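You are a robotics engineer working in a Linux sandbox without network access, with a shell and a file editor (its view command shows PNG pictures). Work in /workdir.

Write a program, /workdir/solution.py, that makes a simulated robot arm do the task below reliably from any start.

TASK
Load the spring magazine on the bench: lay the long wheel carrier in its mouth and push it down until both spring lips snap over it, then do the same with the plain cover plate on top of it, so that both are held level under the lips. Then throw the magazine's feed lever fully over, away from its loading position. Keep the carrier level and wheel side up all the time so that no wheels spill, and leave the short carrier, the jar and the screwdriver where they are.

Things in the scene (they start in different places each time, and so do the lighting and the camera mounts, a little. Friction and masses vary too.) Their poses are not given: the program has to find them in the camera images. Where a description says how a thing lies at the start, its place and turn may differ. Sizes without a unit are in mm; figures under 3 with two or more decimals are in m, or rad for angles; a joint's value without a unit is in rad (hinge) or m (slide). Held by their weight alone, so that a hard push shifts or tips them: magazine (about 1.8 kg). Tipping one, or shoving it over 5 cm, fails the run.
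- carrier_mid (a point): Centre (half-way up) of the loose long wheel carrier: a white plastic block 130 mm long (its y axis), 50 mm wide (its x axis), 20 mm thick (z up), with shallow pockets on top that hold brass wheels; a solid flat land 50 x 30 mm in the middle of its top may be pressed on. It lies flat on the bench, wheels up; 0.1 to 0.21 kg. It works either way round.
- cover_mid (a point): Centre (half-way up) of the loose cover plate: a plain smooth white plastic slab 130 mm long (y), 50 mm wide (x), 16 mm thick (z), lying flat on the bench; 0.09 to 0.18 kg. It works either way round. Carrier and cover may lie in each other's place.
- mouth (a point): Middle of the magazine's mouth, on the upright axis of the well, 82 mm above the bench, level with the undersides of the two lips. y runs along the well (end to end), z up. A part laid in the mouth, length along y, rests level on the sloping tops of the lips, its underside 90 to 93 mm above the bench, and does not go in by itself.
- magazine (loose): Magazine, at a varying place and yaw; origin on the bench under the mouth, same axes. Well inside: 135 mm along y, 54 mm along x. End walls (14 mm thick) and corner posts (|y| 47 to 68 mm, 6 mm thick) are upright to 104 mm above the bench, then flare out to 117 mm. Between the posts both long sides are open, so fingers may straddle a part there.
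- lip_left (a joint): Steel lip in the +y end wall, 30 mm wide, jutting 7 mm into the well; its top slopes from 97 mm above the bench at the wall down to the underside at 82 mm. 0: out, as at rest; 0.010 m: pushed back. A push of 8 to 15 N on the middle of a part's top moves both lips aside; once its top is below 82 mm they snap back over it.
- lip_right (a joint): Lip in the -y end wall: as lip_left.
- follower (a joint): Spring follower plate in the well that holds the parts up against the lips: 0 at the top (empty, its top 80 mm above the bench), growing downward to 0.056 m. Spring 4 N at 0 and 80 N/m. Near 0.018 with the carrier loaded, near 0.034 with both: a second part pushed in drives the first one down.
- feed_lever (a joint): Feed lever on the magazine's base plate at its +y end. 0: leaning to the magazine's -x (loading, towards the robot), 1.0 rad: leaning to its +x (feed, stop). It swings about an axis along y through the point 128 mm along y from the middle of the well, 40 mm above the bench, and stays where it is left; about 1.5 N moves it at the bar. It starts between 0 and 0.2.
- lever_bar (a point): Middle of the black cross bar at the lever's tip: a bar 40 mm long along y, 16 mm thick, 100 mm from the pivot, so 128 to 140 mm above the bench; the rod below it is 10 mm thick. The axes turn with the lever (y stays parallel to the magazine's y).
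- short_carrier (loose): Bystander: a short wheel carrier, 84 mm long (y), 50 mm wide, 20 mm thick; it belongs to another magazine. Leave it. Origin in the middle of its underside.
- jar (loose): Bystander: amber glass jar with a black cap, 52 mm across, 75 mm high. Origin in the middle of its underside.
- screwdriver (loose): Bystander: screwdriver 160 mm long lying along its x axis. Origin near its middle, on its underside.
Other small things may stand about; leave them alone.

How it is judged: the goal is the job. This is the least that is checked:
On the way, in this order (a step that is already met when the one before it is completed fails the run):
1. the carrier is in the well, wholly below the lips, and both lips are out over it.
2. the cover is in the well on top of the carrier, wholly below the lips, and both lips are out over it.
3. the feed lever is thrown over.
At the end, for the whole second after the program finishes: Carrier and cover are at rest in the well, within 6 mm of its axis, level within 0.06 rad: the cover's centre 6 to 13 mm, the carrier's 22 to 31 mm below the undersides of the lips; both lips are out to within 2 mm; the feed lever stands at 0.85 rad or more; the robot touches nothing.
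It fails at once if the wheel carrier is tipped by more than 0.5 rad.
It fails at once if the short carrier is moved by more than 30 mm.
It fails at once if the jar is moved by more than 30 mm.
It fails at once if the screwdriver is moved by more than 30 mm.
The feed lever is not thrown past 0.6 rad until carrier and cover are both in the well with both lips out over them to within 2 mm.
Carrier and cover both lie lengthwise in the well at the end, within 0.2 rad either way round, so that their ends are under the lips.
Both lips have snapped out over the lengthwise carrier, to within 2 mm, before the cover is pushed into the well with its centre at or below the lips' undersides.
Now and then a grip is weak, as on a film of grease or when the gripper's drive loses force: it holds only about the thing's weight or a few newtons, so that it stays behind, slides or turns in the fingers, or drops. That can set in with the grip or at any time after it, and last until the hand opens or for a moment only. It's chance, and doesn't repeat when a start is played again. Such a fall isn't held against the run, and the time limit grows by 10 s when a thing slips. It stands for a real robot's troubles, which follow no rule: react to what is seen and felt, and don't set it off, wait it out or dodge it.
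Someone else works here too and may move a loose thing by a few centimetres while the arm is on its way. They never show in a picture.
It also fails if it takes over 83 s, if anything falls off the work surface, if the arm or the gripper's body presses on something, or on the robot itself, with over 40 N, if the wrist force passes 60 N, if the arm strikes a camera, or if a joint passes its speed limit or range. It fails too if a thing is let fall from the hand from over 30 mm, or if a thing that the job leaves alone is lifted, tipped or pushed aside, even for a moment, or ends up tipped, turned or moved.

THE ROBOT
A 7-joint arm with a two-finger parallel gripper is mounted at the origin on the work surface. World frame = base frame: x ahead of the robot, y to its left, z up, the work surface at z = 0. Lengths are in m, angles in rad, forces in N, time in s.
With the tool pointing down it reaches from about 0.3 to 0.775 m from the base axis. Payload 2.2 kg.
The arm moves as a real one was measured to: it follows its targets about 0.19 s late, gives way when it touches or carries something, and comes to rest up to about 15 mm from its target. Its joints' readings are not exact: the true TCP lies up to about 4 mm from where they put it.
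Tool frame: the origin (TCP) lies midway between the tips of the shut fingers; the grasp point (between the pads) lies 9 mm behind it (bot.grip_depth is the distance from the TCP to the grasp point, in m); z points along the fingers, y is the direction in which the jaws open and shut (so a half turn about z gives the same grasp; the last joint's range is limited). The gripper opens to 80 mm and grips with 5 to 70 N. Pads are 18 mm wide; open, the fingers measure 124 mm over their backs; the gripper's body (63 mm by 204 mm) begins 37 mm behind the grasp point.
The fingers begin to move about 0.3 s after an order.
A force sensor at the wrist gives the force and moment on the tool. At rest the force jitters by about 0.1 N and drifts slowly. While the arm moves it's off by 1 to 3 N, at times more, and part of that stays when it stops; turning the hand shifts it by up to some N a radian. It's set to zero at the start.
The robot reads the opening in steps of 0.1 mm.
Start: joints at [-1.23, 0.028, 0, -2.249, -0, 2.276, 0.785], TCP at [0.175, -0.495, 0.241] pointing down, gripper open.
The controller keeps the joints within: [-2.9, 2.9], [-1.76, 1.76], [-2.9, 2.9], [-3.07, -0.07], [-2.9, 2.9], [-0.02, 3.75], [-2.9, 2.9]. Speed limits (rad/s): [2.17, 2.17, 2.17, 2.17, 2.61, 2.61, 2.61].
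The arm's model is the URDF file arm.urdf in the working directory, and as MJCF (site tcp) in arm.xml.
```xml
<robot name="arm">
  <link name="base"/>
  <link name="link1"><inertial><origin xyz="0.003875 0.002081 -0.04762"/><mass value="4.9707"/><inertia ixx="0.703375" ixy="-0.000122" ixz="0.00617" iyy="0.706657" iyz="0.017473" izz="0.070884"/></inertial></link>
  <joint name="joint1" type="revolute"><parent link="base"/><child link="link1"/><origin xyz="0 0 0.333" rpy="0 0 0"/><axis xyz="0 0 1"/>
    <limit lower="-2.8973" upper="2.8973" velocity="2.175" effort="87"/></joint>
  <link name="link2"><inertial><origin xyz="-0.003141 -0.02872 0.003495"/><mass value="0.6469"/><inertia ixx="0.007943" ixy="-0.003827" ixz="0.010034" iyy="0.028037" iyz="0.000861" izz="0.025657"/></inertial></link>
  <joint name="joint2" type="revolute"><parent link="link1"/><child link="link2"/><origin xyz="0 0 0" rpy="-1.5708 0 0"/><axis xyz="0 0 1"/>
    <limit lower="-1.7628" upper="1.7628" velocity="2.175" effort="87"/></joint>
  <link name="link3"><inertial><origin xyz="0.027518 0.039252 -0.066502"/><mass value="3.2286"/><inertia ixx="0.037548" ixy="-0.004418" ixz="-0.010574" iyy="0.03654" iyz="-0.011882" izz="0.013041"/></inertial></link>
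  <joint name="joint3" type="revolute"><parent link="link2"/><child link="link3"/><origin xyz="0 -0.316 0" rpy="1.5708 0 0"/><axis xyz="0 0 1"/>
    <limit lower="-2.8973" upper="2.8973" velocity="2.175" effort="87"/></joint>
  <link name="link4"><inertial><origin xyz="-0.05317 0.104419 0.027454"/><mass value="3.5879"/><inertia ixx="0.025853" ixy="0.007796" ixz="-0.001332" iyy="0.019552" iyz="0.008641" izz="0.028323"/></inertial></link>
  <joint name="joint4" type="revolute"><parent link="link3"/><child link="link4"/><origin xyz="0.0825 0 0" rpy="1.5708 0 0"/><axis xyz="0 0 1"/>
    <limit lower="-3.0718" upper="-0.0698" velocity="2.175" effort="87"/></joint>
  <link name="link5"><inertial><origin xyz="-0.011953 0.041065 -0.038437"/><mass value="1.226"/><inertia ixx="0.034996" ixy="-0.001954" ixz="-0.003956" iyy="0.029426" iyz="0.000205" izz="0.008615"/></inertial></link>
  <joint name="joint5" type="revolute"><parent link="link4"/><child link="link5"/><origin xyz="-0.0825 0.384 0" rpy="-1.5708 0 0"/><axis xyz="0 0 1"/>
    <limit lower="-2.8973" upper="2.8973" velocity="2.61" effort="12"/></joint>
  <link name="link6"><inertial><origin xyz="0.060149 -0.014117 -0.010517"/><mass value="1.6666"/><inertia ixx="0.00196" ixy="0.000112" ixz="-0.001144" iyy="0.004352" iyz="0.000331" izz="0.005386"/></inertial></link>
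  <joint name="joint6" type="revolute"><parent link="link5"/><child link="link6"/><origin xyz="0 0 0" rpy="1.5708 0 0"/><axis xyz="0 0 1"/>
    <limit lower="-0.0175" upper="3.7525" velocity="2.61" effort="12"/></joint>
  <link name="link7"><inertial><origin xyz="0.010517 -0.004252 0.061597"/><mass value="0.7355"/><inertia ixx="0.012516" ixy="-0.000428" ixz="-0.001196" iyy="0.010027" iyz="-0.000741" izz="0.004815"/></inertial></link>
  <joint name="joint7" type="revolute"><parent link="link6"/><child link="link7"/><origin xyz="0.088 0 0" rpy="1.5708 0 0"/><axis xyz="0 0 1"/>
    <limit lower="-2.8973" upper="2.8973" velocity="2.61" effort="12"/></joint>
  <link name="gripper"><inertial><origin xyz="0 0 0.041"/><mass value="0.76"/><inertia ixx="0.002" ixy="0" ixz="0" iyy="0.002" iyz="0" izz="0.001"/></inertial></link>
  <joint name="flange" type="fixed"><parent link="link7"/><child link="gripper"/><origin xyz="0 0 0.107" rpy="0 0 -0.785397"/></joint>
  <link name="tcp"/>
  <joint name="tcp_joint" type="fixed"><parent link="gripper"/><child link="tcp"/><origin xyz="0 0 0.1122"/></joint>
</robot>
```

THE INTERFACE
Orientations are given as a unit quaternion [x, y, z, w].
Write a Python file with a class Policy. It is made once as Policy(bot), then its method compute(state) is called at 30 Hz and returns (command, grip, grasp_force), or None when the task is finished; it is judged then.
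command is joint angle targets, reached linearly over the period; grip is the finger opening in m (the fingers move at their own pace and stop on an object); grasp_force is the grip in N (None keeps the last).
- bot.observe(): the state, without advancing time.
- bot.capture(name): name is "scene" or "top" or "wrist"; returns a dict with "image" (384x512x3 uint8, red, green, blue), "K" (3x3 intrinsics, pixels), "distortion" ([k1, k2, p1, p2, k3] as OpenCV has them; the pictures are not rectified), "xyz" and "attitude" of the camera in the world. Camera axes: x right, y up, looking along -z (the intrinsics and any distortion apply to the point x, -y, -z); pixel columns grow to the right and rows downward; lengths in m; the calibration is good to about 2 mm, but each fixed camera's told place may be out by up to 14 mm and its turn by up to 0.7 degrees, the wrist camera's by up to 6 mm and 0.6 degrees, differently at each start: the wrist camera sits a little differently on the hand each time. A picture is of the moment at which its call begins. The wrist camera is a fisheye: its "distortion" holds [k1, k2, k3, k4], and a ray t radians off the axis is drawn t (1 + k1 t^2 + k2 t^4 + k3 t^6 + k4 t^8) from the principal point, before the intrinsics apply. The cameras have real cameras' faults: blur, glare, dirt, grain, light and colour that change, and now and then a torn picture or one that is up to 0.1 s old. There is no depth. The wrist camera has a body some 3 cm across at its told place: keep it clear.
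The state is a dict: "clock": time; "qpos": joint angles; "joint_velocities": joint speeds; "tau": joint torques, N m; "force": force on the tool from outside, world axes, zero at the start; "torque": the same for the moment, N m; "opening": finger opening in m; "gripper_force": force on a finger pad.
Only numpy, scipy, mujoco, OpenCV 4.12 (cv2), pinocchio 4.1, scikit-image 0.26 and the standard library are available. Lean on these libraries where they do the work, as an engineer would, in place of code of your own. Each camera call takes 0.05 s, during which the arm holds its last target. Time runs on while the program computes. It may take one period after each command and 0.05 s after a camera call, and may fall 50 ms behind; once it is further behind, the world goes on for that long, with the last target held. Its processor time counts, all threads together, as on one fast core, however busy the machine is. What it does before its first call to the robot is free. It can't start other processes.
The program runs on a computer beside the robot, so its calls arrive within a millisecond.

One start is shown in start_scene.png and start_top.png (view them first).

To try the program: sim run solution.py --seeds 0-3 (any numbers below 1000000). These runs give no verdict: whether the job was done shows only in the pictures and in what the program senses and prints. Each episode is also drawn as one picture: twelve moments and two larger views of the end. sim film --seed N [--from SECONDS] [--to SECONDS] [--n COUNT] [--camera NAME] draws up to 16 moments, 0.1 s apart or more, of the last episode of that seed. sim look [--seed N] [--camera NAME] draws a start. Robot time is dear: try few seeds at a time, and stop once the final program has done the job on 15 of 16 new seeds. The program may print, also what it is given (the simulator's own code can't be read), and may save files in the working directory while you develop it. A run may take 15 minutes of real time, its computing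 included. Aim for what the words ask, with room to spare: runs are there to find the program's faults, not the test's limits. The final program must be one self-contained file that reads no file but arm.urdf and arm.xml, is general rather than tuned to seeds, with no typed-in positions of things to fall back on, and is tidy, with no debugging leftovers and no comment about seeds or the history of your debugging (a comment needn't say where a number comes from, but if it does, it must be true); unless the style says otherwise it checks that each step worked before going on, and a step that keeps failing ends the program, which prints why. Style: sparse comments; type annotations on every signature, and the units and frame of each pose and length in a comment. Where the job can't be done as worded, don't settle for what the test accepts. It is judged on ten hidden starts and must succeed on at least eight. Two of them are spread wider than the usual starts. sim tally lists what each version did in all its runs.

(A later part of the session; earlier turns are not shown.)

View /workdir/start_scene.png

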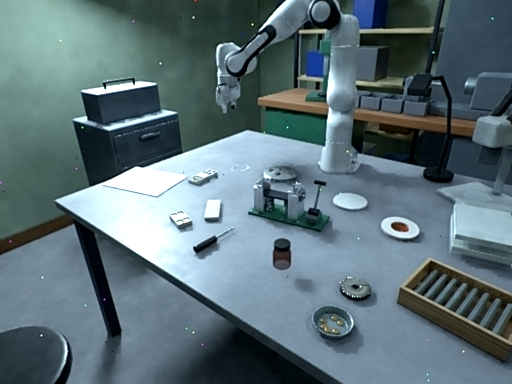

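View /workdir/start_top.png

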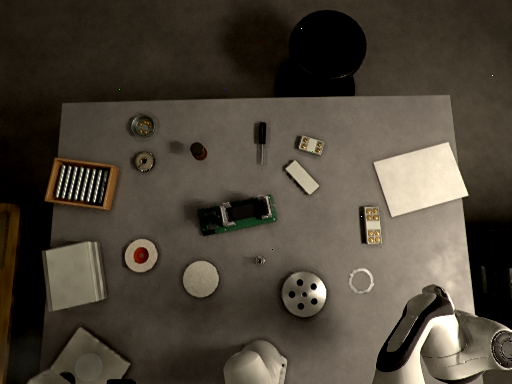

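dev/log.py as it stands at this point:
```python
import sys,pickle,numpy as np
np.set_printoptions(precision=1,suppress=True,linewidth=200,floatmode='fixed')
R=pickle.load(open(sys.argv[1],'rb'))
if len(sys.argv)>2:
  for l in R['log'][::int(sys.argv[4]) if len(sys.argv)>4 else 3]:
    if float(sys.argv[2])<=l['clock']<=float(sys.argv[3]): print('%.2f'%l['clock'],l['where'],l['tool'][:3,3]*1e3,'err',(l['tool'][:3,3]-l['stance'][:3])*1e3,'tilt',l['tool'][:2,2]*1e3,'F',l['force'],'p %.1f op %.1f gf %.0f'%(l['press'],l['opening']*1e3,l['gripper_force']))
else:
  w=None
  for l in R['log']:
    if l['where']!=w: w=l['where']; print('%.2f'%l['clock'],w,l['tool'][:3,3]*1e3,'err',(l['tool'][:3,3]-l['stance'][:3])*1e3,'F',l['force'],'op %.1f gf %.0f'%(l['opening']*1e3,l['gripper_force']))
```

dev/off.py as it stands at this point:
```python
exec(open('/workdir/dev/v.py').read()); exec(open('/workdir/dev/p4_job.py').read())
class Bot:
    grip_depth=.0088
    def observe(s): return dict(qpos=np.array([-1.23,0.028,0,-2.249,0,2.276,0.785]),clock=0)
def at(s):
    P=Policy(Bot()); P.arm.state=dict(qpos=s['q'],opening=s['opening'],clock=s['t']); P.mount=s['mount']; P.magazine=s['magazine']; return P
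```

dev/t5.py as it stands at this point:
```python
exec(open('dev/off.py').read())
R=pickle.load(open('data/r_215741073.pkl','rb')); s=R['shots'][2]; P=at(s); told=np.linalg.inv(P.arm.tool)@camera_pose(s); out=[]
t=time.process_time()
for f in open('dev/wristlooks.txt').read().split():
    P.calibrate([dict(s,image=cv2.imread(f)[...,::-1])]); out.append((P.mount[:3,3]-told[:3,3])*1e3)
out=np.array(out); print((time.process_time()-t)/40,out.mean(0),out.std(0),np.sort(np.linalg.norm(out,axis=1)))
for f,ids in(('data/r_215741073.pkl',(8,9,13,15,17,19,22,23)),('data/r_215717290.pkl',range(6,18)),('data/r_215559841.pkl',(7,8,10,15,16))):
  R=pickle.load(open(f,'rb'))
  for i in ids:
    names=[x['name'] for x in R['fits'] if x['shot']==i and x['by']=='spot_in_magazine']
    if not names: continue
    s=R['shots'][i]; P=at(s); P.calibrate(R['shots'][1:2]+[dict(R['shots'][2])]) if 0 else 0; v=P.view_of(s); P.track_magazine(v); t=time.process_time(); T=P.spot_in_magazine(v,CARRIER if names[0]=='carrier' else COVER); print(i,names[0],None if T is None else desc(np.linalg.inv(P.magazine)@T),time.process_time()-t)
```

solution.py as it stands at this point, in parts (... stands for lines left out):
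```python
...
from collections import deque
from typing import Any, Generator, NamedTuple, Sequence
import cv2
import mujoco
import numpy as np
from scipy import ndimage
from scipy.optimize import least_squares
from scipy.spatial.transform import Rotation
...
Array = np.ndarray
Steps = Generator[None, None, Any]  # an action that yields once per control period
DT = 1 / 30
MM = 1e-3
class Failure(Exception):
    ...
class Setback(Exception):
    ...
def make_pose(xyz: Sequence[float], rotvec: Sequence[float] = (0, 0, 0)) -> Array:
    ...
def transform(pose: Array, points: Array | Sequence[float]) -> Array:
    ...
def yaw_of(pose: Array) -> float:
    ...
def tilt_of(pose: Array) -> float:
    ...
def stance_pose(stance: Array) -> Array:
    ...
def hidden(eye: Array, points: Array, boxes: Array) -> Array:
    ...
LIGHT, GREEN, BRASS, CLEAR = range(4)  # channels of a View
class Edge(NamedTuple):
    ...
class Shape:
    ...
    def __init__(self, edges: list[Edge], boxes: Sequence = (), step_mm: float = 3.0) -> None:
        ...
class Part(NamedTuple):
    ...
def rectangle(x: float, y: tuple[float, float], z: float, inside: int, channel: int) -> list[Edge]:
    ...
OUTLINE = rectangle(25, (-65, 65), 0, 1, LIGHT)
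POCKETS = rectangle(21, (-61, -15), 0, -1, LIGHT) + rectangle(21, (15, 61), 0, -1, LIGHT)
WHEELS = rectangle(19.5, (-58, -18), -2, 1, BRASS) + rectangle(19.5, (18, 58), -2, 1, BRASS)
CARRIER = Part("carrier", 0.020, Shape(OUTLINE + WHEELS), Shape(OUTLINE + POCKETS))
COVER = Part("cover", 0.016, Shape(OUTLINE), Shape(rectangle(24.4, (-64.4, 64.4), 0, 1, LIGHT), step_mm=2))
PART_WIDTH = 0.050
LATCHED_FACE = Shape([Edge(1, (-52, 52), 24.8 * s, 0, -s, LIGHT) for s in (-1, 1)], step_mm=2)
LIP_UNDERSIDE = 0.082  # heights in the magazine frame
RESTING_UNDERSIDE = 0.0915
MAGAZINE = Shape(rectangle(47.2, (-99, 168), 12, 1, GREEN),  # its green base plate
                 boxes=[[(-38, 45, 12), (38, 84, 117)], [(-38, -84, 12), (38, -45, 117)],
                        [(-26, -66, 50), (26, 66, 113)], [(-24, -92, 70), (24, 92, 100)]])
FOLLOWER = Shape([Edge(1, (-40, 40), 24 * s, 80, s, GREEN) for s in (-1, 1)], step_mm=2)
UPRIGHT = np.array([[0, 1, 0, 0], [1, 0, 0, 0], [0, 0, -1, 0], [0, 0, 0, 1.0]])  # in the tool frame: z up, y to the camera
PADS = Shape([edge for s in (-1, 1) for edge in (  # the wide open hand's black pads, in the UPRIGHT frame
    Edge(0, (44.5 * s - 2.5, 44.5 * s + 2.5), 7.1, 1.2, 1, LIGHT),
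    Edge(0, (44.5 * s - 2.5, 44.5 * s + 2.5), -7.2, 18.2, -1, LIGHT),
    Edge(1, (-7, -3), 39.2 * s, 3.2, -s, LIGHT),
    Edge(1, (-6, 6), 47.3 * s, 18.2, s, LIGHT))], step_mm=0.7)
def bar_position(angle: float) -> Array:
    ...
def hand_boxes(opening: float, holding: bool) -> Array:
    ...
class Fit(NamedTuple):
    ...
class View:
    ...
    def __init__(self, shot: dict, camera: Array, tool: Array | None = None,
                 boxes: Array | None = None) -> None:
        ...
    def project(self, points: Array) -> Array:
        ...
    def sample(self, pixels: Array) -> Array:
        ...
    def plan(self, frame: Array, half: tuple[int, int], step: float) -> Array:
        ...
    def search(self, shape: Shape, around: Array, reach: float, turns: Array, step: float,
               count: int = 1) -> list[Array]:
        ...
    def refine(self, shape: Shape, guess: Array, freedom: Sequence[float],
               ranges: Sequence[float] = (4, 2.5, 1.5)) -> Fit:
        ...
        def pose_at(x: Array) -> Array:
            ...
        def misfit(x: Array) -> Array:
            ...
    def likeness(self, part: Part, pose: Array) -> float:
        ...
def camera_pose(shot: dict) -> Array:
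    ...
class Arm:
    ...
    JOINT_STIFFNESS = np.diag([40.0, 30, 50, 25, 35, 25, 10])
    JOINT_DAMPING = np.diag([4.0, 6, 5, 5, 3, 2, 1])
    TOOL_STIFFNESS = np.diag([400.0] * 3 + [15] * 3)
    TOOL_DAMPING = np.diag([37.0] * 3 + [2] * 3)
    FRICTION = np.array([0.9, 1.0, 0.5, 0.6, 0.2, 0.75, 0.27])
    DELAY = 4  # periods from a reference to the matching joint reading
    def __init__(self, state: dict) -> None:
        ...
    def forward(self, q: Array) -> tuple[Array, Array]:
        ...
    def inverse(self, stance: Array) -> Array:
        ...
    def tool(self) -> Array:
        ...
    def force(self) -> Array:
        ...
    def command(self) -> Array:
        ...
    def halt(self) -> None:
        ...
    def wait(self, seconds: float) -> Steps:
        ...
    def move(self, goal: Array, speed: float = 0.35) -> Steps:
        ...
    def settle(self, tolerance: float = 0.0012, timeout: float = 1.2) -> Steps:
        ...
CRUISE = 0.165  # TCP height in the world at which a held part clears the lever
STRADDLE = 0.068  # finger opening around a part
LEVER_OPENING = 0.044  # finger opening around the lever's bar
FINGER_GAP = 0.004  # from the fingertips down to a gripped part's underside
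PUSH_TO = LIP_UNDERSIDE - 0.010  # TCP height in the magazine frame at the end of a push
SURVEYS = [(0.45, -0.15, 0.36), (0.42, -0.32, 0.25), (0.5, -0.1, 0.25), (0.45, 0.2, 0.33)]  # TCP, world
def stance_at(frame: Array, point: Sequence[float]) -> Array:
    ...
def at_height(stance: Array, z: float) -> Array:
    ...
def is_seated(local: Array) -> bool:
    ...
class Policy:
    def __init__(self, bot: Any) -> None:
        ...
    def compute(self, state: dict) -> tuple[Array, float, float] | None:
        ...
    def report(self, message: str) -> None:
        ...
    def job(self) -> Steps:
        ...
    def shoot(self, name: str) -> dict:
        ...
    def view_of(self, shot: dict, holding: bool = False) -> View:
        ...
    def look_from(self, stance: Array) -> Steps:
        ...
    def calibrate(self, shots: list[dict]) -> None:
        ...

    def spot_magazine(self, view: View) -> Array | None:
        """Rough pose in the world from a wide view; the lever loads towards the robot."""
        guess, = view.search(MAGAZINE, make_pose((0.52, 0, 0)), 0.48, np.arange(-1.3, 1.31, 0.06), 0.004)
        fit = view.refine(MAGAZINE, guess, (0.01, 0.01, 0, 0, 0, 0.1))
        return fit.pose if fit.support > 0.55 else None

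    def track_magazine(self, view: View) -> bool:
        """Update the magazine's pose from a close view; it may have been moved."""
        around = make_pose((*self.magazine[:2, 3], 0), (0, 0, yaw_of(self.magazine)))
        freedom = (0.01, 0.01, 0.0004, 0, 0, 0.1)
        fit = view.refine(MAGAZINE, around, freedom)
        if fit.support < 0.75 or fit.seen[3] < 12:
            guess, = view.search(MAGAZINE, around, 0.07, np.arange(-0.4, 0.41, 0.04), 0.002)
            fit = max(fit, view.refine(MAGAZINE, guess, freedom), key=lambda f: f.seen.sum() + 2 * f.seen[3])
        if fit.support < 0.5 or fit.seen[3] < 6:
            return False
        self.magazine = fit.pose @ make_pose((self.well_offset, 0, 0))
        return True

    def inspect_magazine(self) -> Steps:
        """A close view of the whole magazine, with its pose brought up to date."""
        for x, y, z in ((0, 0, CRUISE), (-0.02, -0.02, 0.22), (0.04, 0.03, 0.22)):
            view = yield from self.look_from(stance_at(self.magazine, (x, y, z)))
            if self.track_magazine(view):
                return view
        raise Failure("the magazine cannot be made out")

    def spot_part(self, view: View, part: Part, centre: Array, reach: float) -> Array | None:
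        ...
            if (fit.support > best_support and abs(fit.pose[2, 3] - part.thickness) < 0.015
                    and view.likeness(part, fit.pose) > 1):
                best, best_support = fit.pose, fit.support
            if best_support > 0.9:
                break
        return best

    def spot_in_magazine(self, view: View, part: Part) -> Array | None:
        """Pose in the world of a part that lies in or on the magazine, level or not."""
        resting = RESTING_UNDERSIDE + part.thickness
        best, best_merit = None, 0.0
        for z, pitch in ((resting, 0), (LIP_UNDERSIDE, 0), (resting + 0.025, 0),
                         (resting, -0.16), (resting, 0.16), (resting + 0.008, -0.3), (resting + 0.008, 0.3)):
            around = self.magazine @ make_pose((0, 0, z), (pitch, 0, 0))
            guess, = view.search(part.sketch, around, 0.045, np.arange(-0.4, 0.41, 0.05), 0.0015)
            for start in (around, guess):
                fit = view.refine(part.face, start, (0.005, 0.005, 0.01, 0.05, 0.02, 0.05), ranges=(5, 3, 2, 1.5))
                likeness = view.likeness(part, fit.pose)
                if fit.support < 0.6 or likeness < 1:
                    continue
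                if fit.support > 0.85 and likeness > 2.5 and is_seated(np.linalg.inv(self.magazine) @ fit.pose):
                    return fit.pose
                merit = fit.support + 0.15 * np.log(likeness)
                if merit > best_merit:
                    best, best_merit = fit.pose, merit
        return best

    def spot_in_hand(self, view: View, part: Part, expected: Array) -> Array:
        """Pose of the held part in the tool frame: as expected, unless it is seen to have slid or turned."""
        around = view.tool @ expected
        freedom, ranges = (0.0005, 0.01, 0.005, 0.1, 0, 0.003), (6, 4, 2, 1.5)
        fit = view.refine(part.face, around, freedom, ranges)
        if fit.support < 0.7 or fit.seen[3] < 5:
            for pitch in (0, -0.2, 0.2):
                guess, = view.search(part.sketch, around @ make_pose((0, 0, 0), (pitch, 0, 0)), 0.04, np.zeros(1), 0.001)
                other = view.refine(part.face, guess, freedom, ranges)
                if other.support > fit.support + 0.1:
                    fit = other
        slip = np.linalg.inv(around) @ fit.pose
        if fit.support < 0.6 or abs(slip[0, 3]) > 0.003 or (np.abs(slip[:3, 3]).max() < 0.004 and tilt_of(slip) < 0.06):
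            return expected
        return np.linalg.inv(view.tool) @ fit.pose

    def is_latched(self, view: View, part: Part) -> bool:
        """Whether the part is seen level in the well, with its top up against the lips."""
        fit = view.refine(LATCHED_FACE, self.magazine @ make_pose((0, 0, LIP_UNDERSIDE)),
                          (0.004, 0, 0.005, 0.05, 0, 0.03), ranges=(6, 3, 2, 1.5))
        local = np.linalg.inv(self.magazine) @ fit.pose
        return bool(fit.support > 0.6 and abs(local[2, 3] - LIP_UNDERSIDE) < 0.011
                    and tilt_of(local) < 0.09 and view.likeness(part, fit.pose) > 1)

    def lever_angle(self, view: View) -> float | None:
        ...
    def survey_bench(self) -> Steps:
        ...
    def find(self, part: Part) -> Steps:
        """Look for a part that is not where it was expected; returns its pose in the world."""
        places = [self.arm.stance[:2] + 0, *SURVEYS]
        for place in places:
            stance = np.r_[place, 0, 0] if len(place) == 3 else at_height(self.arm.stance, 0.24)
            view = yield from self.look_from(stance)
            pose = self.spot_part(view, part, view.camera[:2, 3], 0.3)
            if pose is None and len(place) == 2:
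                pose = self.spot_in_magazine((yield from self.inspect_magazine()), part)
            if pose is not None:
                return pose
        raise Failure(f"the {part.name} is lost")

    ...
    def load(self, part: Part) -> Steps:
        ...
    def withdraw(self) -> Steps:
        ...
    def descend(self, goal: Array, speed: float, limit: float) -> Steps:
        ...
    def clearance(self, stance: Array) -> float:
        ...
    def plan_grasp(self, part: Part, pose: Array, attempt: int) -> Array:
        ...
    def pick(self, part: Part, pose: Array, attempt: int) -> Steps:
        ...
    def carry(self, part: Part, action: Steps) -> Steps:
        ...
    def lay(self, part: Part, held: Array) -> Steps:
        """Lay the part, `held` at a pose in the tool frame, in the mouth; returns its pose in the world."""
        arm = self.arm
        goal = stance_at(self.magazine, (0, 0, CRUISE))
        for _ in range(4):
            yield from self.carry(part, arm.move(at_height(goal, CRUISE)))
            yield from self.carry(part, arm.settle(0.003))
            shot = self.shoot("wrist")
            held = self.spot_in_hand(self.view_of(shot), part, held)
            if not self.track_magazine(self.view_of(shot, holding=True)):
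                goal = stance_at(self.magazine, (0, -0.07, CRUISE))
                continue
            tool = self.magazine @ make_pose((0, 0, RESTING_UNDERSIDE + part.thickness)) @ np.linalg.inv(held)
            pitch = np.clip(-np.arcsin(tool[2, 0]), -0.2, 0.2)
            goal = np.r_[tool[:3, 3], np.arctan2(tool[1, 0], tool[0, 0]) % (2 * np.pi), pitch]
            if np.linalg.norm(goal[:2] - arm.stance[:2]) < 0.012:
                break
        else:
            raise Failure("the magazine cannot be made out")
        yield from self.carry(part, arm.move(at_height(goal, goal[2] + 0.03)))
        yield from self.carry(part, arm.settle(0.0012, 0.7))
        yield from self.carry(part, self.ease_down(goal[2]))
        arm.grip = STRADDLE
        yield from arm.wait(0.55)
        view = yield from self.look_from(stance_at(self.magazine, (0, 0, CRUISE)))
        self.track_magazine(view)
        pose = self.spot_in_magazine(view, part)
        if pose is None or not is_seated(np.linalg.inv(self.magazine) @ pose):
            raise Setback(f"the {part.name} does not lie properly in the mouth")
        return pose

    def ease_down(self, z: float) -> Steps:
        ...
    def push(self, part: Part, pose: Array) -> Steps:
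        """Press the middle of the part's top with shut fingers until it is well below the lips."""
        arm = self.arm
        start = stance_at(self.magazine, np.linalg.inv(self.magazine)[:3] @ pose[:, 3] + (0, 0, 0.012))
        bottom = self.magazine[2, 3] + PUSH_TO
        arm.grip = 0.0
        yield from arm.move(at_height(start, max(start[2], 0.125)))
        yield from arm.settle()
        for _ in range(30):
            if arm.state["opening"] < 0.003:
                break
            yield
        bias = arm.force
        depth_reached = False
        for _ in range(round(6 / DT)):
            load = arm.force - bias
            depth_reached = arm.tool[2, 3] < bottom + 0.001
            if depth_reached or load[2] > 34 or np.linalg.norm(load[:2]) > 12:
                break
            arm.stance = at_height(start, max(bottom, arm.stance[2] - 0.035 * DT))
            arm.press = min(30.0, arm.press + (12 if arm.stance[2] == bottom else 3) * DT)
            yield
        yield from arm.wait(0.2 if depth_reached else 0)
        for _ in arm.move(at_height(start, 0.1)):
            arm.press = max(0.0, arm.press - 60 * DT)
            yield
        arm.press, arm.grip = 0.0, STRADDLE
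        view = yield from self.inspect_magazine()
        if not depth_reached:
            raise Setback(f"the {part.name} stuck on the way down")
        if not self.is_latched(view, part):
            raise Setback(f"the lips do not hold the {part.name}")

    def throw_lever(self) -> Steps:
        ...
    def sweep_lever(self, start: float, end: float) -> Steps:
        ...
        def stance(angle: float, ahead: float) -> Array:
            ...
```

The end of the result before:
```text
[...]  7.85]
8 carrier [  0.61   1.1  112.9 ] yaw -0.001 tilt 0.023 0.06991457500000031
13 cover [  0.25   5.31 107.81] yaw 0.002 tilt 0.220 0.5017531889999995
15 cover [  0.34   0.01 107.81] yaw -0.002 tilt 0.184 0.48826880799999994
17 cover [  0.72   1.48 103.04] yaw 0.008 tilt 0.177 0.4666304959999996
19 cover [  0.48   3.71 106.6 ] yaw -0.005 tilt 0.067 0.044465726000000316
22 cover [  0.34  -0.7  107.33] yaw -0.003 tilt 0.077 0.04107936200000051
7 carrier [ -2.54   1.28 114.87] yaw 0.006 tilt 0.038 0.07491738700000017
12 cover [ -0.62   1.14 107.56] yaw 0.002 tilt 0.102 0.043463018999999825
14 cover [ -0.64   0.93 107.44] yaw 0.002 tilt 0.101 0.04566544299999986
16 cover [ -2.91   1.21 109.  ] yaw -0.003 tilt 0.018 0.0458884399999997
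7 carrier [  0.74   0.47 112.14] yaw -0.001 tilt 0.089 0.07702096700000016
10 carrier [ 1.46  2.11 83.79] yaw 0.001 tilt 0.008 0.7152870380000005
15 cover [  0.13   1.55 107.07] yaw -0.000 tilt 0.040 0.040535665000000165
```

```bash
cd /workdir; mkdir -p data/old; mv data/r_* data/old/; cat > dev/sum.py <<'E'
exec(open('/workdir/dev/v.py').read())
np.set_printoptions(precision=1,floatmode='fixed')
for f in sys.argv[1:]:
    R=pickle.load(open(f,'rb')); L=R['log']; print(f,'end %.1f'%L[-1]['clock'],[m for t,m in R['msgs'] if 'under the' not in m])
    mags=[x for x in R['fits'] if x['by']=='track_magazine']; last={x['shot']:x for x in mags}; ms=list(last.values())
    print('  mag',desc(ms[0]['pose']),'->',desc(ms[-1]['pose']),'min sup %.2f end %d'%(min(x['support'] for x in ms),min(x['seen'][3] for x in ms)),'pads %.2f'%max(x['support'] for x in R['fits'] if x['name']=='pads'),'fol',['%.1f %.2f'%((np.linalg.inv(x['guess'])@x['pose'])[0,3]*1e3,x['support']) for x in R['fits'] if x['name']=='fol'])
    seen={}
    for x in R['fits']:
        if x['by'] in('spot_in_magazine','is_latched','spot_in_hand','pick','spot_part'):
            k=(x['shot'],x['by'],x['name'])
            if k not in seen or x['support']>seen[k]['support']: seen[k]=x
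    for (i,by,n),x in seen.items():
        s=R['shots'][i]; T=x['pose']; v=View(s,x['camera']); like=max(v.likeness(CARRIER,T),v.likeness(COVER,T))
        if by=='spot_in_hand': T=np.linalg.inv(x['guess'])@T
        elif by in('spot_in_magazine','is_latched'): T=np.linalg.inv(s['magazine'])@T
        print('  ',i,'%.1f'%s['t'],by,n,desc(T),'sup %.2f like %.1f'%(x['support'],like))
    import itertools
    for w,g in itertools.groupby(L,key=lambda l:l['where']+str(l['grip']==0 and l['gripper_force']>15 and l['tool'][2,3]<.116 and l['where']=='load/lay/carry')):
        g=list(g); F=np.array([l['force'] for l in g]); 
        if w in('load/lay/carryTrue','load/pushFalse','throw_lever/sweep_leverFalse') and len(g)>8: print('     F',w,'t %.1f dur %.1f'%(g[0]['clock'],len(g)/30),'min',F.min(0),'max',F.max(0),'zmin %.1f'%min(l['tool'][2,3]*1e3 for l in g))
E
sim run dev/trial.py --seeds 11,200,201,202 | tee dev/out.txt; python3 dev/sum.py $(grep -o 'data/r_.*pkl' dev/out.txt)
```

```text
seed 11: ran (48.02 s, 1.38 s of it while the program computed)
  peaks (forces smoothed over 0.04 s; joint_speed as a share of its limit): {'wrist_N': 9.69, 'joint_speed': 0.47}
  printed:
     22.5 s  the carrier is under the lips
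     38.6 s  the cover is under the lips
     39.5 s  lever 0.010000000000000148
     46.6 s  lever 1.000000000000001
     46.6 s  done
    saved data/r_216088192.pkl
seed 200: ran (47.95 s, 2.42 s of it while the program computed)
  peaks (forces smoothed over 0.04 s; joint_speed as a share of its limit): {'wrist_N': 7.23, 'joint_speed': 0.69}
  printed:
     23.1 s  the carrier is under the lips
     38.8 s  the cover is under the lips
     39.7 s  lever 0.10000000000000023
     46.5 s  lever 1.000000000000001
     46.5 s  done
    saved data/r_216091282.pkl
seed 201: ran (48.11 s, 1.27 s of it while the program computed)
  peaks (forces smoothed over 0.04 s; joint_speed as a share of its limit): {'wrist_N': 7.28, 'joint_speed': 0.51}
  printed:
     22.4 s  the carrier is under the lips
     39.0 s  the cover is under the lips
     39.9 s  lever 0.13000000000000025
     46.7 s  lever 0.990000000000001
     46.7 s  done
    saved data/r_216087930.pkl
seed 202: ran (48.08 s, 1.12 s of it while the program computed)
  peaks (forces smoothed over 0.04 s; joint_speed as a share of its limit): {'wrist_N': 7.35, 'joint_speed': 0.55}
  printed:
     22.7 s  the carrier is under the lips
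     38.9 s  the cover is under the lips
     39.8 s  lever 0.05000000000000018
     46.7 s  lever 0.990000000000001
     46.7 s  done
    saved data/r_216089644.pkl
seed 11 drawn, picture: /workdir/pics/film_10_11.png
seed 200 drawn, picture: /workdir/pics/film_10_200.png
seed 201 drawn, picture: /workdir/pics/film_10_201.png
seed 202 drawn, picture: /workdir/pics/film_10_202.png
4 run
data/r_216088192.pkl end 46.6 ['lever 0.010000000000000148', 'lever 1.000000000000001', 'done']
  mag [525.2  -7.9  -0.6] yaw -0.325 tilt 0.000 -> [526.0  -8.2  -0.7] yaw -0.324 tilt 0.000 min sup 0.91 end 23 pads 0.98 fol ['-1.6 0.90']
   2 2.7 spot_part carrier [ 447.8 -398.7   33.4] yaw 2.567 tilt 0.000 sup 0.74 like 3.4
   2 2.7 spot_part cover [ 566.6 -329.0   23.3] yaw 2.409 tilt 0.000 sup 1.00 like 12.5
   4 7.6 pick carrier [ 446.4 -399.1   23.9] yaw 2.579 tilt 0.000 sup 0.99 like 3.3
   5 8.9 pick carrier [ 446.1 -397.1   21.8] yaw 2.581 tilt 0.000 sup 0.85 like 3.1
   6 13.9 spot_in_hand carrier [-0.6 -0.8 -3.2] yaw 0.001 tilt 0.193 sup 0.66 like 0.2
   7 17.6 spot_in_magazine carrier [ -1.6   0.0 113.8] yaw -0.005 tilt 0.062 sup 0.93 like 3.3
   8 22.5 is_latched latched [ 1.8  0.1 86.9] yaw 0.000 tilt 0.000 sup 0.97 like 2.9
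   9 24.4 pick cover [ 567.6 -328.2   16.9] yaw 2.408 tilt 0.000 sup 1.00 like 13.3
   10 25.8 pick cover [ 566.3 -326.8   15.6] yaw 2.407 tilt 0.000 sup 0.90 like 4.3
   11 30.6 spot_in_hand cover [-0.2  0.2  0.0] yaw 0.016 tilt 0.021 sup 0.82 like 1.3
   12 34.2 spot_in_magazine cover [  0.5   1.7 108.9] yaw -0.003 tilt 0.013 sup 0.98 like 7.7
   13 38.6 is_latched latched [ 1.8 -0.1 83.1] yaw 0.002 tilt 0.012 sup 0.98 like 2.4
     F load/lay/carryTrue t 15.3 dur 0.8 min [-3.7 -0.6 -1.1] max [4.2 3.6 9.8] zmin 98.5
     F load/pushFalse t 18.6 dur 2.3 min [-0.7 -0.6 -0.2] max [2.2 1.4 7.6] zmin 71.9
     F load/pushFalse t 21.0 dur 0.5 min [-1.4 -0.8 -0.3] max [1.3 1.1 4.8] zmin 69.1
     F load/lay/carryTrue t 31.9 dur 0.7 min [-0.3 -0.3 -2.1] max [ 0.7  1.1 -0.6] zmin 96.1
     F load/pushFalse t 35.1 dur 1.9 min [-3.3 -0.2 -0.3] max [1.2 2.2 8.9] zmin 72.1
     F load/pushFalse t 37.2 dur 0.5 min [-2.5 -0.3 -1.0] max [1.1 1.5 4.2] zmin 71.4
     F throw_lever/sweep_leverFalse t 42.2 dur 2.2 min [-4.5 -1.4 -0.6] max [1.0 1.6 6.6] zmin 111.9
data/r_216091282.pkl end 46.5 ['lever 0.10000000000000023', 'lever 1.000000000000001', 'done']
  mag [626.7  83.4  -0.3] yaw -0.247 tilt 0.000 -> [627.3  84.1  -0.4] yaw -0.254 tilt 0.000 min sup 0.88 end 23 pads 0.97 fol ['0.0 0.92']
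   2 2.6 spot_part carrier [ 602.5 -267.6   24.5] yaw 1.400 tilt 0.000 sup 0.97 like 2.8
   2 2.6 spot_part cover [ 613.1 -150.6   20.0] yaw 0.680 tilt 0.000 sup 1.00 like 10.0
   4 8.1 pick carrier [ 604.1 -266.2   23.4] yaw 1.403 tilt 0.000 sup 0.93 like 3.8
   5 9.4 pick carrier [ 604.1 -265.0   22.1] yaw 1.406 tilt 0.000 sup 0.87 like 2.9
   5 9.4 spot_part carrier [ 604.1 -265.0   22.1] yaw 1.406 tilt 0.000 sup 0.85 like 2.9
   6 14.5 spot_in_hand carrier [-0.5  0.5 -0.3] yaw -0.000 tilt 0.051 sup 0.69 like 0.4
   7 18.1 spot_in_magazine carrier [  1.0   0.1 113.4] yaw -0.002 tilt 0.026 sup 0.90 like 2.0
   8 23.1 is_latched latched [ 1.5 -0.2 87.2] yaw -0.001 tilt 0.010 sup 0.97 like 3.6
   9 24.8 pick cover [ 614.5 -148.5   18.0] yaw 0.683 tilt 0.000 sup 1.00 like 13.0
   10 26.1 pick cover [ 614.8 -146.8   17.0] yaw 0.684 tilt 0.000 sup 0.98 like 2.4
   10 26.1 spot_part cover [ 614.8 -146.8   16.8] yaw 0.684 tilt 0.000 sup 0.98 like 2.4
   11 30.9 spot_in_hand cover [ 0.6  0.1 -4.9] yaw -0.002 tilt 0.018 sup 0.89 like 1.9
   12 34.4 spot_in_magazine cover [ -0.0   1.0 108.0] yaw -0.001 tilt 0.021 sup 1.00 like 9.6
   13 38.8 is_latched latched [ 0.7 -0.1 81.9] yaw 0.004 tilt 0.013 sup 1.00 like 3.0
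     F load/lay/carryTrue t 15.9 dur 0.7 min [-1.1 -1.0 -1.9] max [0.7 0.6 2.6] zmin 97.4
     F load/pushFalse t 19.5 dur 1.9 min [-2.4 -0.8 -0.4] max [1.9 1.0 6.8] zmin 73.2
     F load/pushFalse t 21.6 dur 0.5 min [-1.9 -1.5 -1.9] max [0.3 0.6 4.0] zmin 71.1
     F load/lay/carryTrue t 32.3 dur 0.5 min [-0.7 -0.2 -1.8] max [ 0.2  1.3 -0.5] zmin 102.2
     F load/pushFalse t 35.2 dur 1.9 min [-1.2 -0.9 -0.9] max [2.1 1.1 7.4] zmin 72.3
     F load/pushFalse t 37.3 dur 0.5 min [-1.8 -0.9  0.0] max [0.6 0.4 4.1] zmin 71.4
     F throw_lever/sweep_leverFalse t 42.2 dur 2.2 min [-4.0 -0.4 -1.6] max [0.8 2.3 5.4] zmin 117.4
data/r_216087930.pkl end 46.7 ['lever 0.13000000000000025', 'lever 0.990000000000001', 'done']
  mag [591.3  50.4  -0.5] yaw 0.010 tilt 0.000 -> [592.0  50.6  -0.1] yaw 0.014 tilt 0.000 min sup 0.84 end 23 pads 1.00 fol ['-1.2 0.98']
   2 2.6 spot_part carrier [ 472.0 -380.8   34.8] yaw 0.481 tilt 0.000 sup 0.96 like 3.1
   2 2.6 spot_part cover [ 400.3 -263.0   22.6] yaw 0.044 tilt 0.000 sup 1.00 like 8.3
   4 7.7 pick carrier [ 470.2 -380.7   24.1] yaw 0.490 tilt 0.000 sup 1.00 like 5.2
   5 9.0 pick carrier [ 470.1 -379.8   21.8] yaw 0.491 tilt 0.000 sup 0.84 like 4.0
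   5 9.0 spot_part carrier [ 470.1 -379.8   21.8] yaw 0.492 tilt 0.000 sup 0.83 like 4.0
   6 14.4 spot_in_hand carrier [0.3 0.8 0.3] yaw 0.002 tilt 0.008 sup 0.73 like 1.1
   7 17.9 spot_in_magazine carrier [  0.5   1.1 113.8] yaw -0.003 tilt 0.009 sup 0.91 like 5.2
   8 22.4 is_latched latched [ 1.5 -0.1 88.0] yaw 0.003 tilt 0.026 sup 0.95 like 4.3
   9 24.5 pick cover [ 399.2 -258.9   17.5] yaw 0.051 tilt 0.000 sup 1.00 like 11.5
   10 25.8 pick cover [ 398.4 -257.1   16.1] yaw 0.052 tilt 0.000 sup 0.99 like 3.7
   11 30.5 spot_in_hand cover [-0.5  0.9 -3.1] yaw 0.004 tilt 0.005 sup 0.89 like 1.1
   12 34.3 spot_in_magazine cover [ -3.1   1.6 109.4] yaw -0.006 tilt 0.006 sup 0.93 like 6.1
   13 39.0 is_latched latched [ 1.6 -0.1 82.0] yaw 0.003 tilt 0.031 sup 0.93 like 2.0
     F load/lay/carryTrue t 15.7 dur 0.7 min [-1.8 -0.5 -2.7] max [0.8 1.2 2.3] zmin 97.4
     F load/pushFalse t 18.9 dur 1.9 min [-2.2 -1.5 -0.1] max [2.0 0.6 6.9] zmin 73.4
     F load/pushFalse t 20.9 dur 0.5 min [-1.9 -1.0 -0.4] max [ 1.2 -0.0  3.5] zmin 71.5
     F load/lay/carryTrue t 31.9 dur 0.9 min [-3.9 -0.5 -2.0] max [-0.1  0.4  7.8] zmin 100.8
     F load/pushFalse t 35.8 dur 1.6 min [-1.1 -1.0 -0.4] max [1.3 1.1 7.0] zmin 73.0
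     F load/pushFalse t 37.5 dur 0.5 min [-2.2 -1.0 -1.6] max [0.4 0.3 3.8] zmin 69.9
     F throw_lever/sweep_leverFalse t 42.3 dur 2.3 min [-3.7 -1.0 -1.3] max [0.8 2.1 5.8] zmin 120.7
data/r_216089644.pkl end 46.6 ['lever 0.05000000000000018', 'lever 0.990000000000001', 'done']
  mag [464.5  84.0  -0.2] yaw 0.067 tilt 0.000 -> [465.0  85.0   0.0] yaw 0.064 tilt 0.000 min sup 0.91 end 27 pads 1.00 fol ['-1.0 1.00']
   2 2.6 spot_part carrier [ 485.6 -391.2   33.7] yaw 2.725 tilt 0.000 sup 0.98 like 3.0
   2 2.6 spot_part cover [ 534.2 -131.0   20.0] yaw 0.655 tilt 0.000 sup 1.00 like 11.4
   4 7.5 pick carrier [ 485.1 -392.4   24.2] yaw 2.727 tilt 0.000 sup 0.99 like 3.4
   5 8.8 pick carrier [ 485.0 -390.8   22.5] yaw 2.728 tilt 0.000 sup 0.84 like 4.4
   5 8.8 spot_part carrier [ 485.0 -390.9   22.4] yaw 2.728 tilt 0.000 sup 0.84 like 4.4
   6 14.3 spot_in_hand carrier [ 0.2  0.5 -0.3] yaw -0.000 tilt 0.030 sup 0.61 like 0.6
   7 17.9 spot_in_magazine carrier [  1.0   1.0 114.3] yaw -0.001 tilt 0.008 sup 0.94 like 4.2
   8 22.7 is_latched latched [ 1.9 -0.1 85.7] yaw 0.001 tilt 0.001 sup 0.95 like 3.2
   9 24.4 pick cover [ 535.8 -125.5   17.7] yaw 0.658 tilt 0.000 sup 1.00 like 11.8
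   10 25.7 pick cover [ 534.8 -123.8   17.1] yaw 0.659 tilt 0.000 sup 0.99 like 3.8
   11 30.3 spot_in_hand cover [ 0.5  1.0 -2.1] yaw -0.000 tilt 0.064 sup 0.87 like 1.6
   12 34.2 spot_in_magazine cover [ -0.3   3.7 108.7] yaw 0.002 tilt 0.038 sup 0.97 like 3.0
   13 38.9 is_latched latched [ 2.0 -0.2 80.9] yaw 0.001 tilt 0.041 sup 0.98 like 3.0
     F load/lay/carryTrue t 15.7 dur 0.7 min [-1.2 -1.0 -2.1] max [0.3 2.3 2.3] zmin 97.3
     F load/pushFalse t 18.8 dur 2.2 min [-3.0 -1.1 -0.4] max [1.5 0.6 8.3] zmin 73.0
     F load/pushFalse t 21.2 dur 0.5 min [-3.4 -1.9 -0.8] max [ 1.3 -0.0  4.1] zmin 70.5
     F load/lay/carryTrue t 32.0 dur 0.7 min [-0.8 -0.7 -2.3] max [0.9 2.2 1.3] zmin 98.9
     F load/pushFalse t 35.6 dur 1.6 min [-2.1 -1.4 -0.7] max [1.1 1.2 7.3] zmin 73.6
     F load/pushFalse t 37.4 dur 0.5 min [-2.7 -1.2 -0.5] max [0.5 1.1 3.9] zmin 71.6
     F throw_lever/sweep_leverFalse t 42.2 dur 2.3 min [-4.0 -2.5 -1.8] max [0.9 1.0 6.7] zmin 116.4
```

```bash
cd /workdir; python3 dev/log.py data/r_216087930.pkl 30.5 33.4 3| cut -d' ' -f1,3-; echo;  python3 dev/log.py data/r_216088192.pkl 14.7 16.6 3| cut -d' ' -f1,3-; cat > dev/t6.py <<'E'
exec(open('dev/off.py').read())
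ims=[]
for f in sorted(glob.glob('data/r_*')):
  R=pickle.load(open(f,'rb'))
  for i in (6,11):
    s=R['shots'][i]; P=at(s); v=P.view_of(s); im=big(s,3); x=max([x for x in R['fits'] if x['shot']==i and x['by']=='spot_in_hand'],key=lambda x:x['support'])
    draw(im,v,(CARRIER if i==6 else COVER).face,x['pose'],sc=3); ims.append(im[330:960,620:1120])
tile(ims,4)
E
python3 dev/t6.py
```

View /workdir/dev/m.png

```text
30.68 [589.7  47.9 164.8] err [-0.6 -2.3  3.1] tilt [ 0.7 -1.8] F [-0.1 -0.3 -1.7] p 0.0 op 49.5 gf 60
30.77 [589.3  47.9 163.0] err [-1.2 -2.1 10.9] tilt [-1.4 -1.8] F [ 0.8 -0.2  0.1] p 0.0 op 49.5 gf 60
30.88 [589.5  47.9 154.9] err [-1.4 -1.9 15.2] tilt [-3.5 -2.0] F [ 0.5 -0.5  0.2] p 0.0 op 49.5 gf 60
30.98 [590.3  47.9 141.9] err [-1.0 -1.7 11.7] tilt [-3.3 -2.0] F [-1.5 -1.0 -2.0] p 0.0 op 49.5 gf 60
31.07 [591.0  48.0 130.4] err [-0.4 -1.6  3.5] tilt [-2.6 -2.0] F [-1.1  0.3 -3.7] p 0.0 op 49.5 gf 60
31.18 [591.3  48.2 125.9] err [-0.1 -1.5 -0.9] tilt [-1.9 -1.9] F [-0.2 -0.5 -2.8] p 0.0 op 49.5 gf 60
31.27 [591.7  48.8 126.8] err [ 0.3 -0.9 -0.1] tilt [-0.2 -1.7] F [ 0.4 -0.1 -0.5] p 0.0 op 49.5 gf 60
31.38 [591.8  49.5 127.1] err [ 0.4 -0.2  2.1] tilt [ 0.3 -1.4] F [ 0.2 -0.1 -1.4] p 0.0 op 49.5 gf 60
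31.48 [591.7  49.8 126.4] err [0.3 0.2 4.3] tilt [ 0.0 -1.3] F [-0.2  0.1 -1.6] p 0.0 op 49.5 gf 60
31.57 [591.7  49.8 124.3] err [0.3 0.2 4.9] tilt [-0.4 -1.3] F [-0.1 -0.2 -1.7] p 0.0 op 49.5 gf 60
31.68 [591.8  49.9 121.8] err [0.4 0.2 5.3] tilt [ 0.1 -1.2] F [ 0.1 -0.7 -0.8] p 0.0 op 49.5 gf 60
31.77 [591.9  49.9 118.7] err [0.5 0.3 4.9] tilt [ 0.3 -1.1] F [-0.4 -0.6 -1.5] p 0.0 op 49.5 gf 60
31.88 [591.8  49.9 115.1] err [0.4 0.3 4.1] tilt [-0.1 -1.1] F [-0.4 -0.1 -1.8] p 0.0 op 49.5 gf 60
31.98 [591.7  49.9 111.5] err [0.3 0.2 3.3] tilt [-0.7 -1.1] F [-0.6 -0.4 -1.3] p 0.0 op 49.5 gf 60
32.08 [591.5  49.9 109.2] err [0.4 0.2 3.7] tilt [-1.6 -1.1] F [-2.8 -0.0  3.0] p 0.0 op 49.5 gf 60
32.17 [591.5  49.9 109.0] err [1.0 0.1 4.8] tilt [-0.4 -0.9] F [-3.2  0.2  4.4] p 0.0 op 49.5 gf 60
32.27 [591.4  50.0 108.5] err [1.7 0.0 5.2] tilt [ 2.4 -0.6] F [-3.9 -0.2  6.4] p 0.0 op 49.5 gf 60
32.38 [591.3  50.1 108.2] err [ 2.2 -0.0  5.7] tilt [ 6.4 -0.3] F [-2.1 -0.3  6.4] p 0.0 op 49.5 gf 60
32.48 [591.2  50.0 108.1] err [ 2.4 -0.1  6.3] tilt [10.3  0.1] F [-1.0 -0.1  6.7] p 0.0 op 49.5 gf 60
32.58 [591.1  50.1 107.9] err [ 2.3 -0.0  6.9] tilt [11.0  0.1] F [-0.7 -0.0  7.0] p 0.0 op 49.5 gf 60
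32.67 [591.0  50.1 107.6] err [ 2.2 -0.0  7.4] tilt [10.5  0.2] F [-0.1 -0.0  1.5] p 0.0 op 49.5 gf 60
32.77 [587.7  50.0 100.8] err [-1.1 -0.1  3.0] tilt [-1.8 -0.5] F [-0.3 -0.2 -1.9] p 0.0 op 49.5 gf 60
32.88 [587.4  51.0  92.9] err [ 0.1  0.8 -4.8] tilt [-2.7  0.9] F [-0.3  0.9  4.7] p 0.0 op 49.5 gf 60
32.98 [587.4  51.1  91.5] err [ 0.1  0.9 -6.2] tilt [-2.6  1.0] F [ 0.5 -0.6  1.0] p 0.0 op 49.5 gf 60
33.08 [587.7  51.1  92.2] err [ 0.4  0.9 -5.5] tilt [-1.4  1.1] F [-0.8 -0.2  0.4] p 0.0 op 49.5 gf 60
33.17 [588.2  51.2  93.4] err [ 0.9  1.0 -4.3] tilt [0.5 1.3] F [ 0.3 -0.4  0.1] p 0.0 op 52.9 gf 0
33.27 [588.7  51.3  94.7] err [ 1.4  1.0 -3.0] tilt [2.7 1.5] F [-0.2 -0.1 -0.1] p 0.0 op 62.0 gf 0
33.38 [589.2  51.3  95.9] err [ 1.9  1.1 -2.3] tilt [4.7 1.6] F [ 0.1 -0.1 -0.1] p 0.0 op 67.2 gf 0

14.78 [524.7  -8.2 125.0] err [0.0 0.1 0.2] tilt [0.8 0.7] F [ 0.5  0.7 -0.9] p 0.0 op 49.6 gf 60
14.88 [525.0  -7.8 125.3] err [0.3 0.4 2.3] tilt [1.4 0.4] F [ 0.1  0.9 -0.9] p 0.0 op 49.6 gf 60
14.98 [524.8  -7.9 124.5] err [0.1 0.4 4.4] tilt [0.7 0.2] F [ 0.6  0.5 -0.9] p 0.0 op 49.6 gf 60
15.08 [524.5  -8.2 122.1] err [-0.2  0.1  4.7] tilt [-0.9  0.1] F [-0.0  0.3 -0.9] p 0.0 op 49.6 gf 60
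15.18 [524.6  -8.5 119.5] err [-0.1 -0.2  4.9] tilt [-0.5 -0.1] F [-0.2  0.4 -1.0] p 0.0 op 49.6 gf 60
15.28 [524.8  -8.5 116.4] err [ 0.1 -0.2  4.7] tilt [ 0.2 -0.1] F [-0.0  0.1 -0.9] p 0.0 op 49.6 gf 60
15.38 [524.7  -8.4 113.0] err [ 0.0 -0.2  4.0] tilt [-0.5 -0.1] F [-2.0  1.4  0.6] p 0.0 op 49.6 gf 60
15.48 [524.7  -8.2 111.7] err [0.3 0.0 4.4] tilt [-0.4 -0.1] F [-3.6  0.6  5.2] p 0.0 op 49.6 gf 60
15.58 [524.7  -8.3 111.7] err [1.0 0.0 5.3] tilt [-0.1 -0.1] F [-3.5  1.2  5.7] p 0.0 op 49.6 gf 60
15.68 [524.7  -8.2 111.2] err [ 1.6 -0.0  5.6] tilt [ 3.1 -0.2] F [-2.9  1.2  7.7] p 0.0 op 49.6 gf 60
15.78 [524.6  -8.1 110.7] err [2.2 0.1 5.8] tilt [ 6.9 -0.2] F [-3.2  0.5  9.6] p 0.0 op 49.6 gf 60
15.88 [523.2  -8.1 109.0] err [1.1 0.2 5.1] tilt [ 5.8 -0.2] F [ 0.1 -0.6  0.2] p 0.0 op 49.6 gf 60
15.98 [521.2  -8.2 103.9] err [-1.2  0.0  2.8] tilt [ 3.1 -0.3] F [2.5 3.3 1.2] p 0.0 op 49.6 gf 60
16.08 [521.9  -7.2  98.5] err [-0.7  0.8 -0.6] tilt [ 2.3 -0.3] F [-0.1  1.8  3.6] p 0.0 op 49.6 gf 60
16.18 [523.2  -6.8  97.1] err [ 0.8  0.2 -0.5] tilt [ 1.4 -0.3] F [-0.8  1.5  3.0] p 0.0 op 49.6 gf 60
16.28 [523.2  -6.8  97.1] err [ 0.8  0.2 -0.5] tilt [ 1.4 -0.3] F [-1.1  0.6  2.4] p 0.0 op 49.6 gf 60
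16.38 [523.2  -6.8  97.1] err [ 0.8  0.2 -0.5] tilt [ 1.4 -0.3] F [-1.1  0.7  2.5] p 0.0 op 49.6 gf 60
16.48 [523.2  -6.8  97.1] err [ 0.8  0.2 -0.5] tilt [ 1.4 -0.3] F [-0.0  0.3  0.0] p 0.0 op 52.9 gf 0
16.58 [523.2  -7.0  97.1] err [ 0.8 -0.0 -0.5] tilt [ 1.4 -0.4] F [0.5 0.3 0.3] p 0.0 op 62.0 gf 0
```

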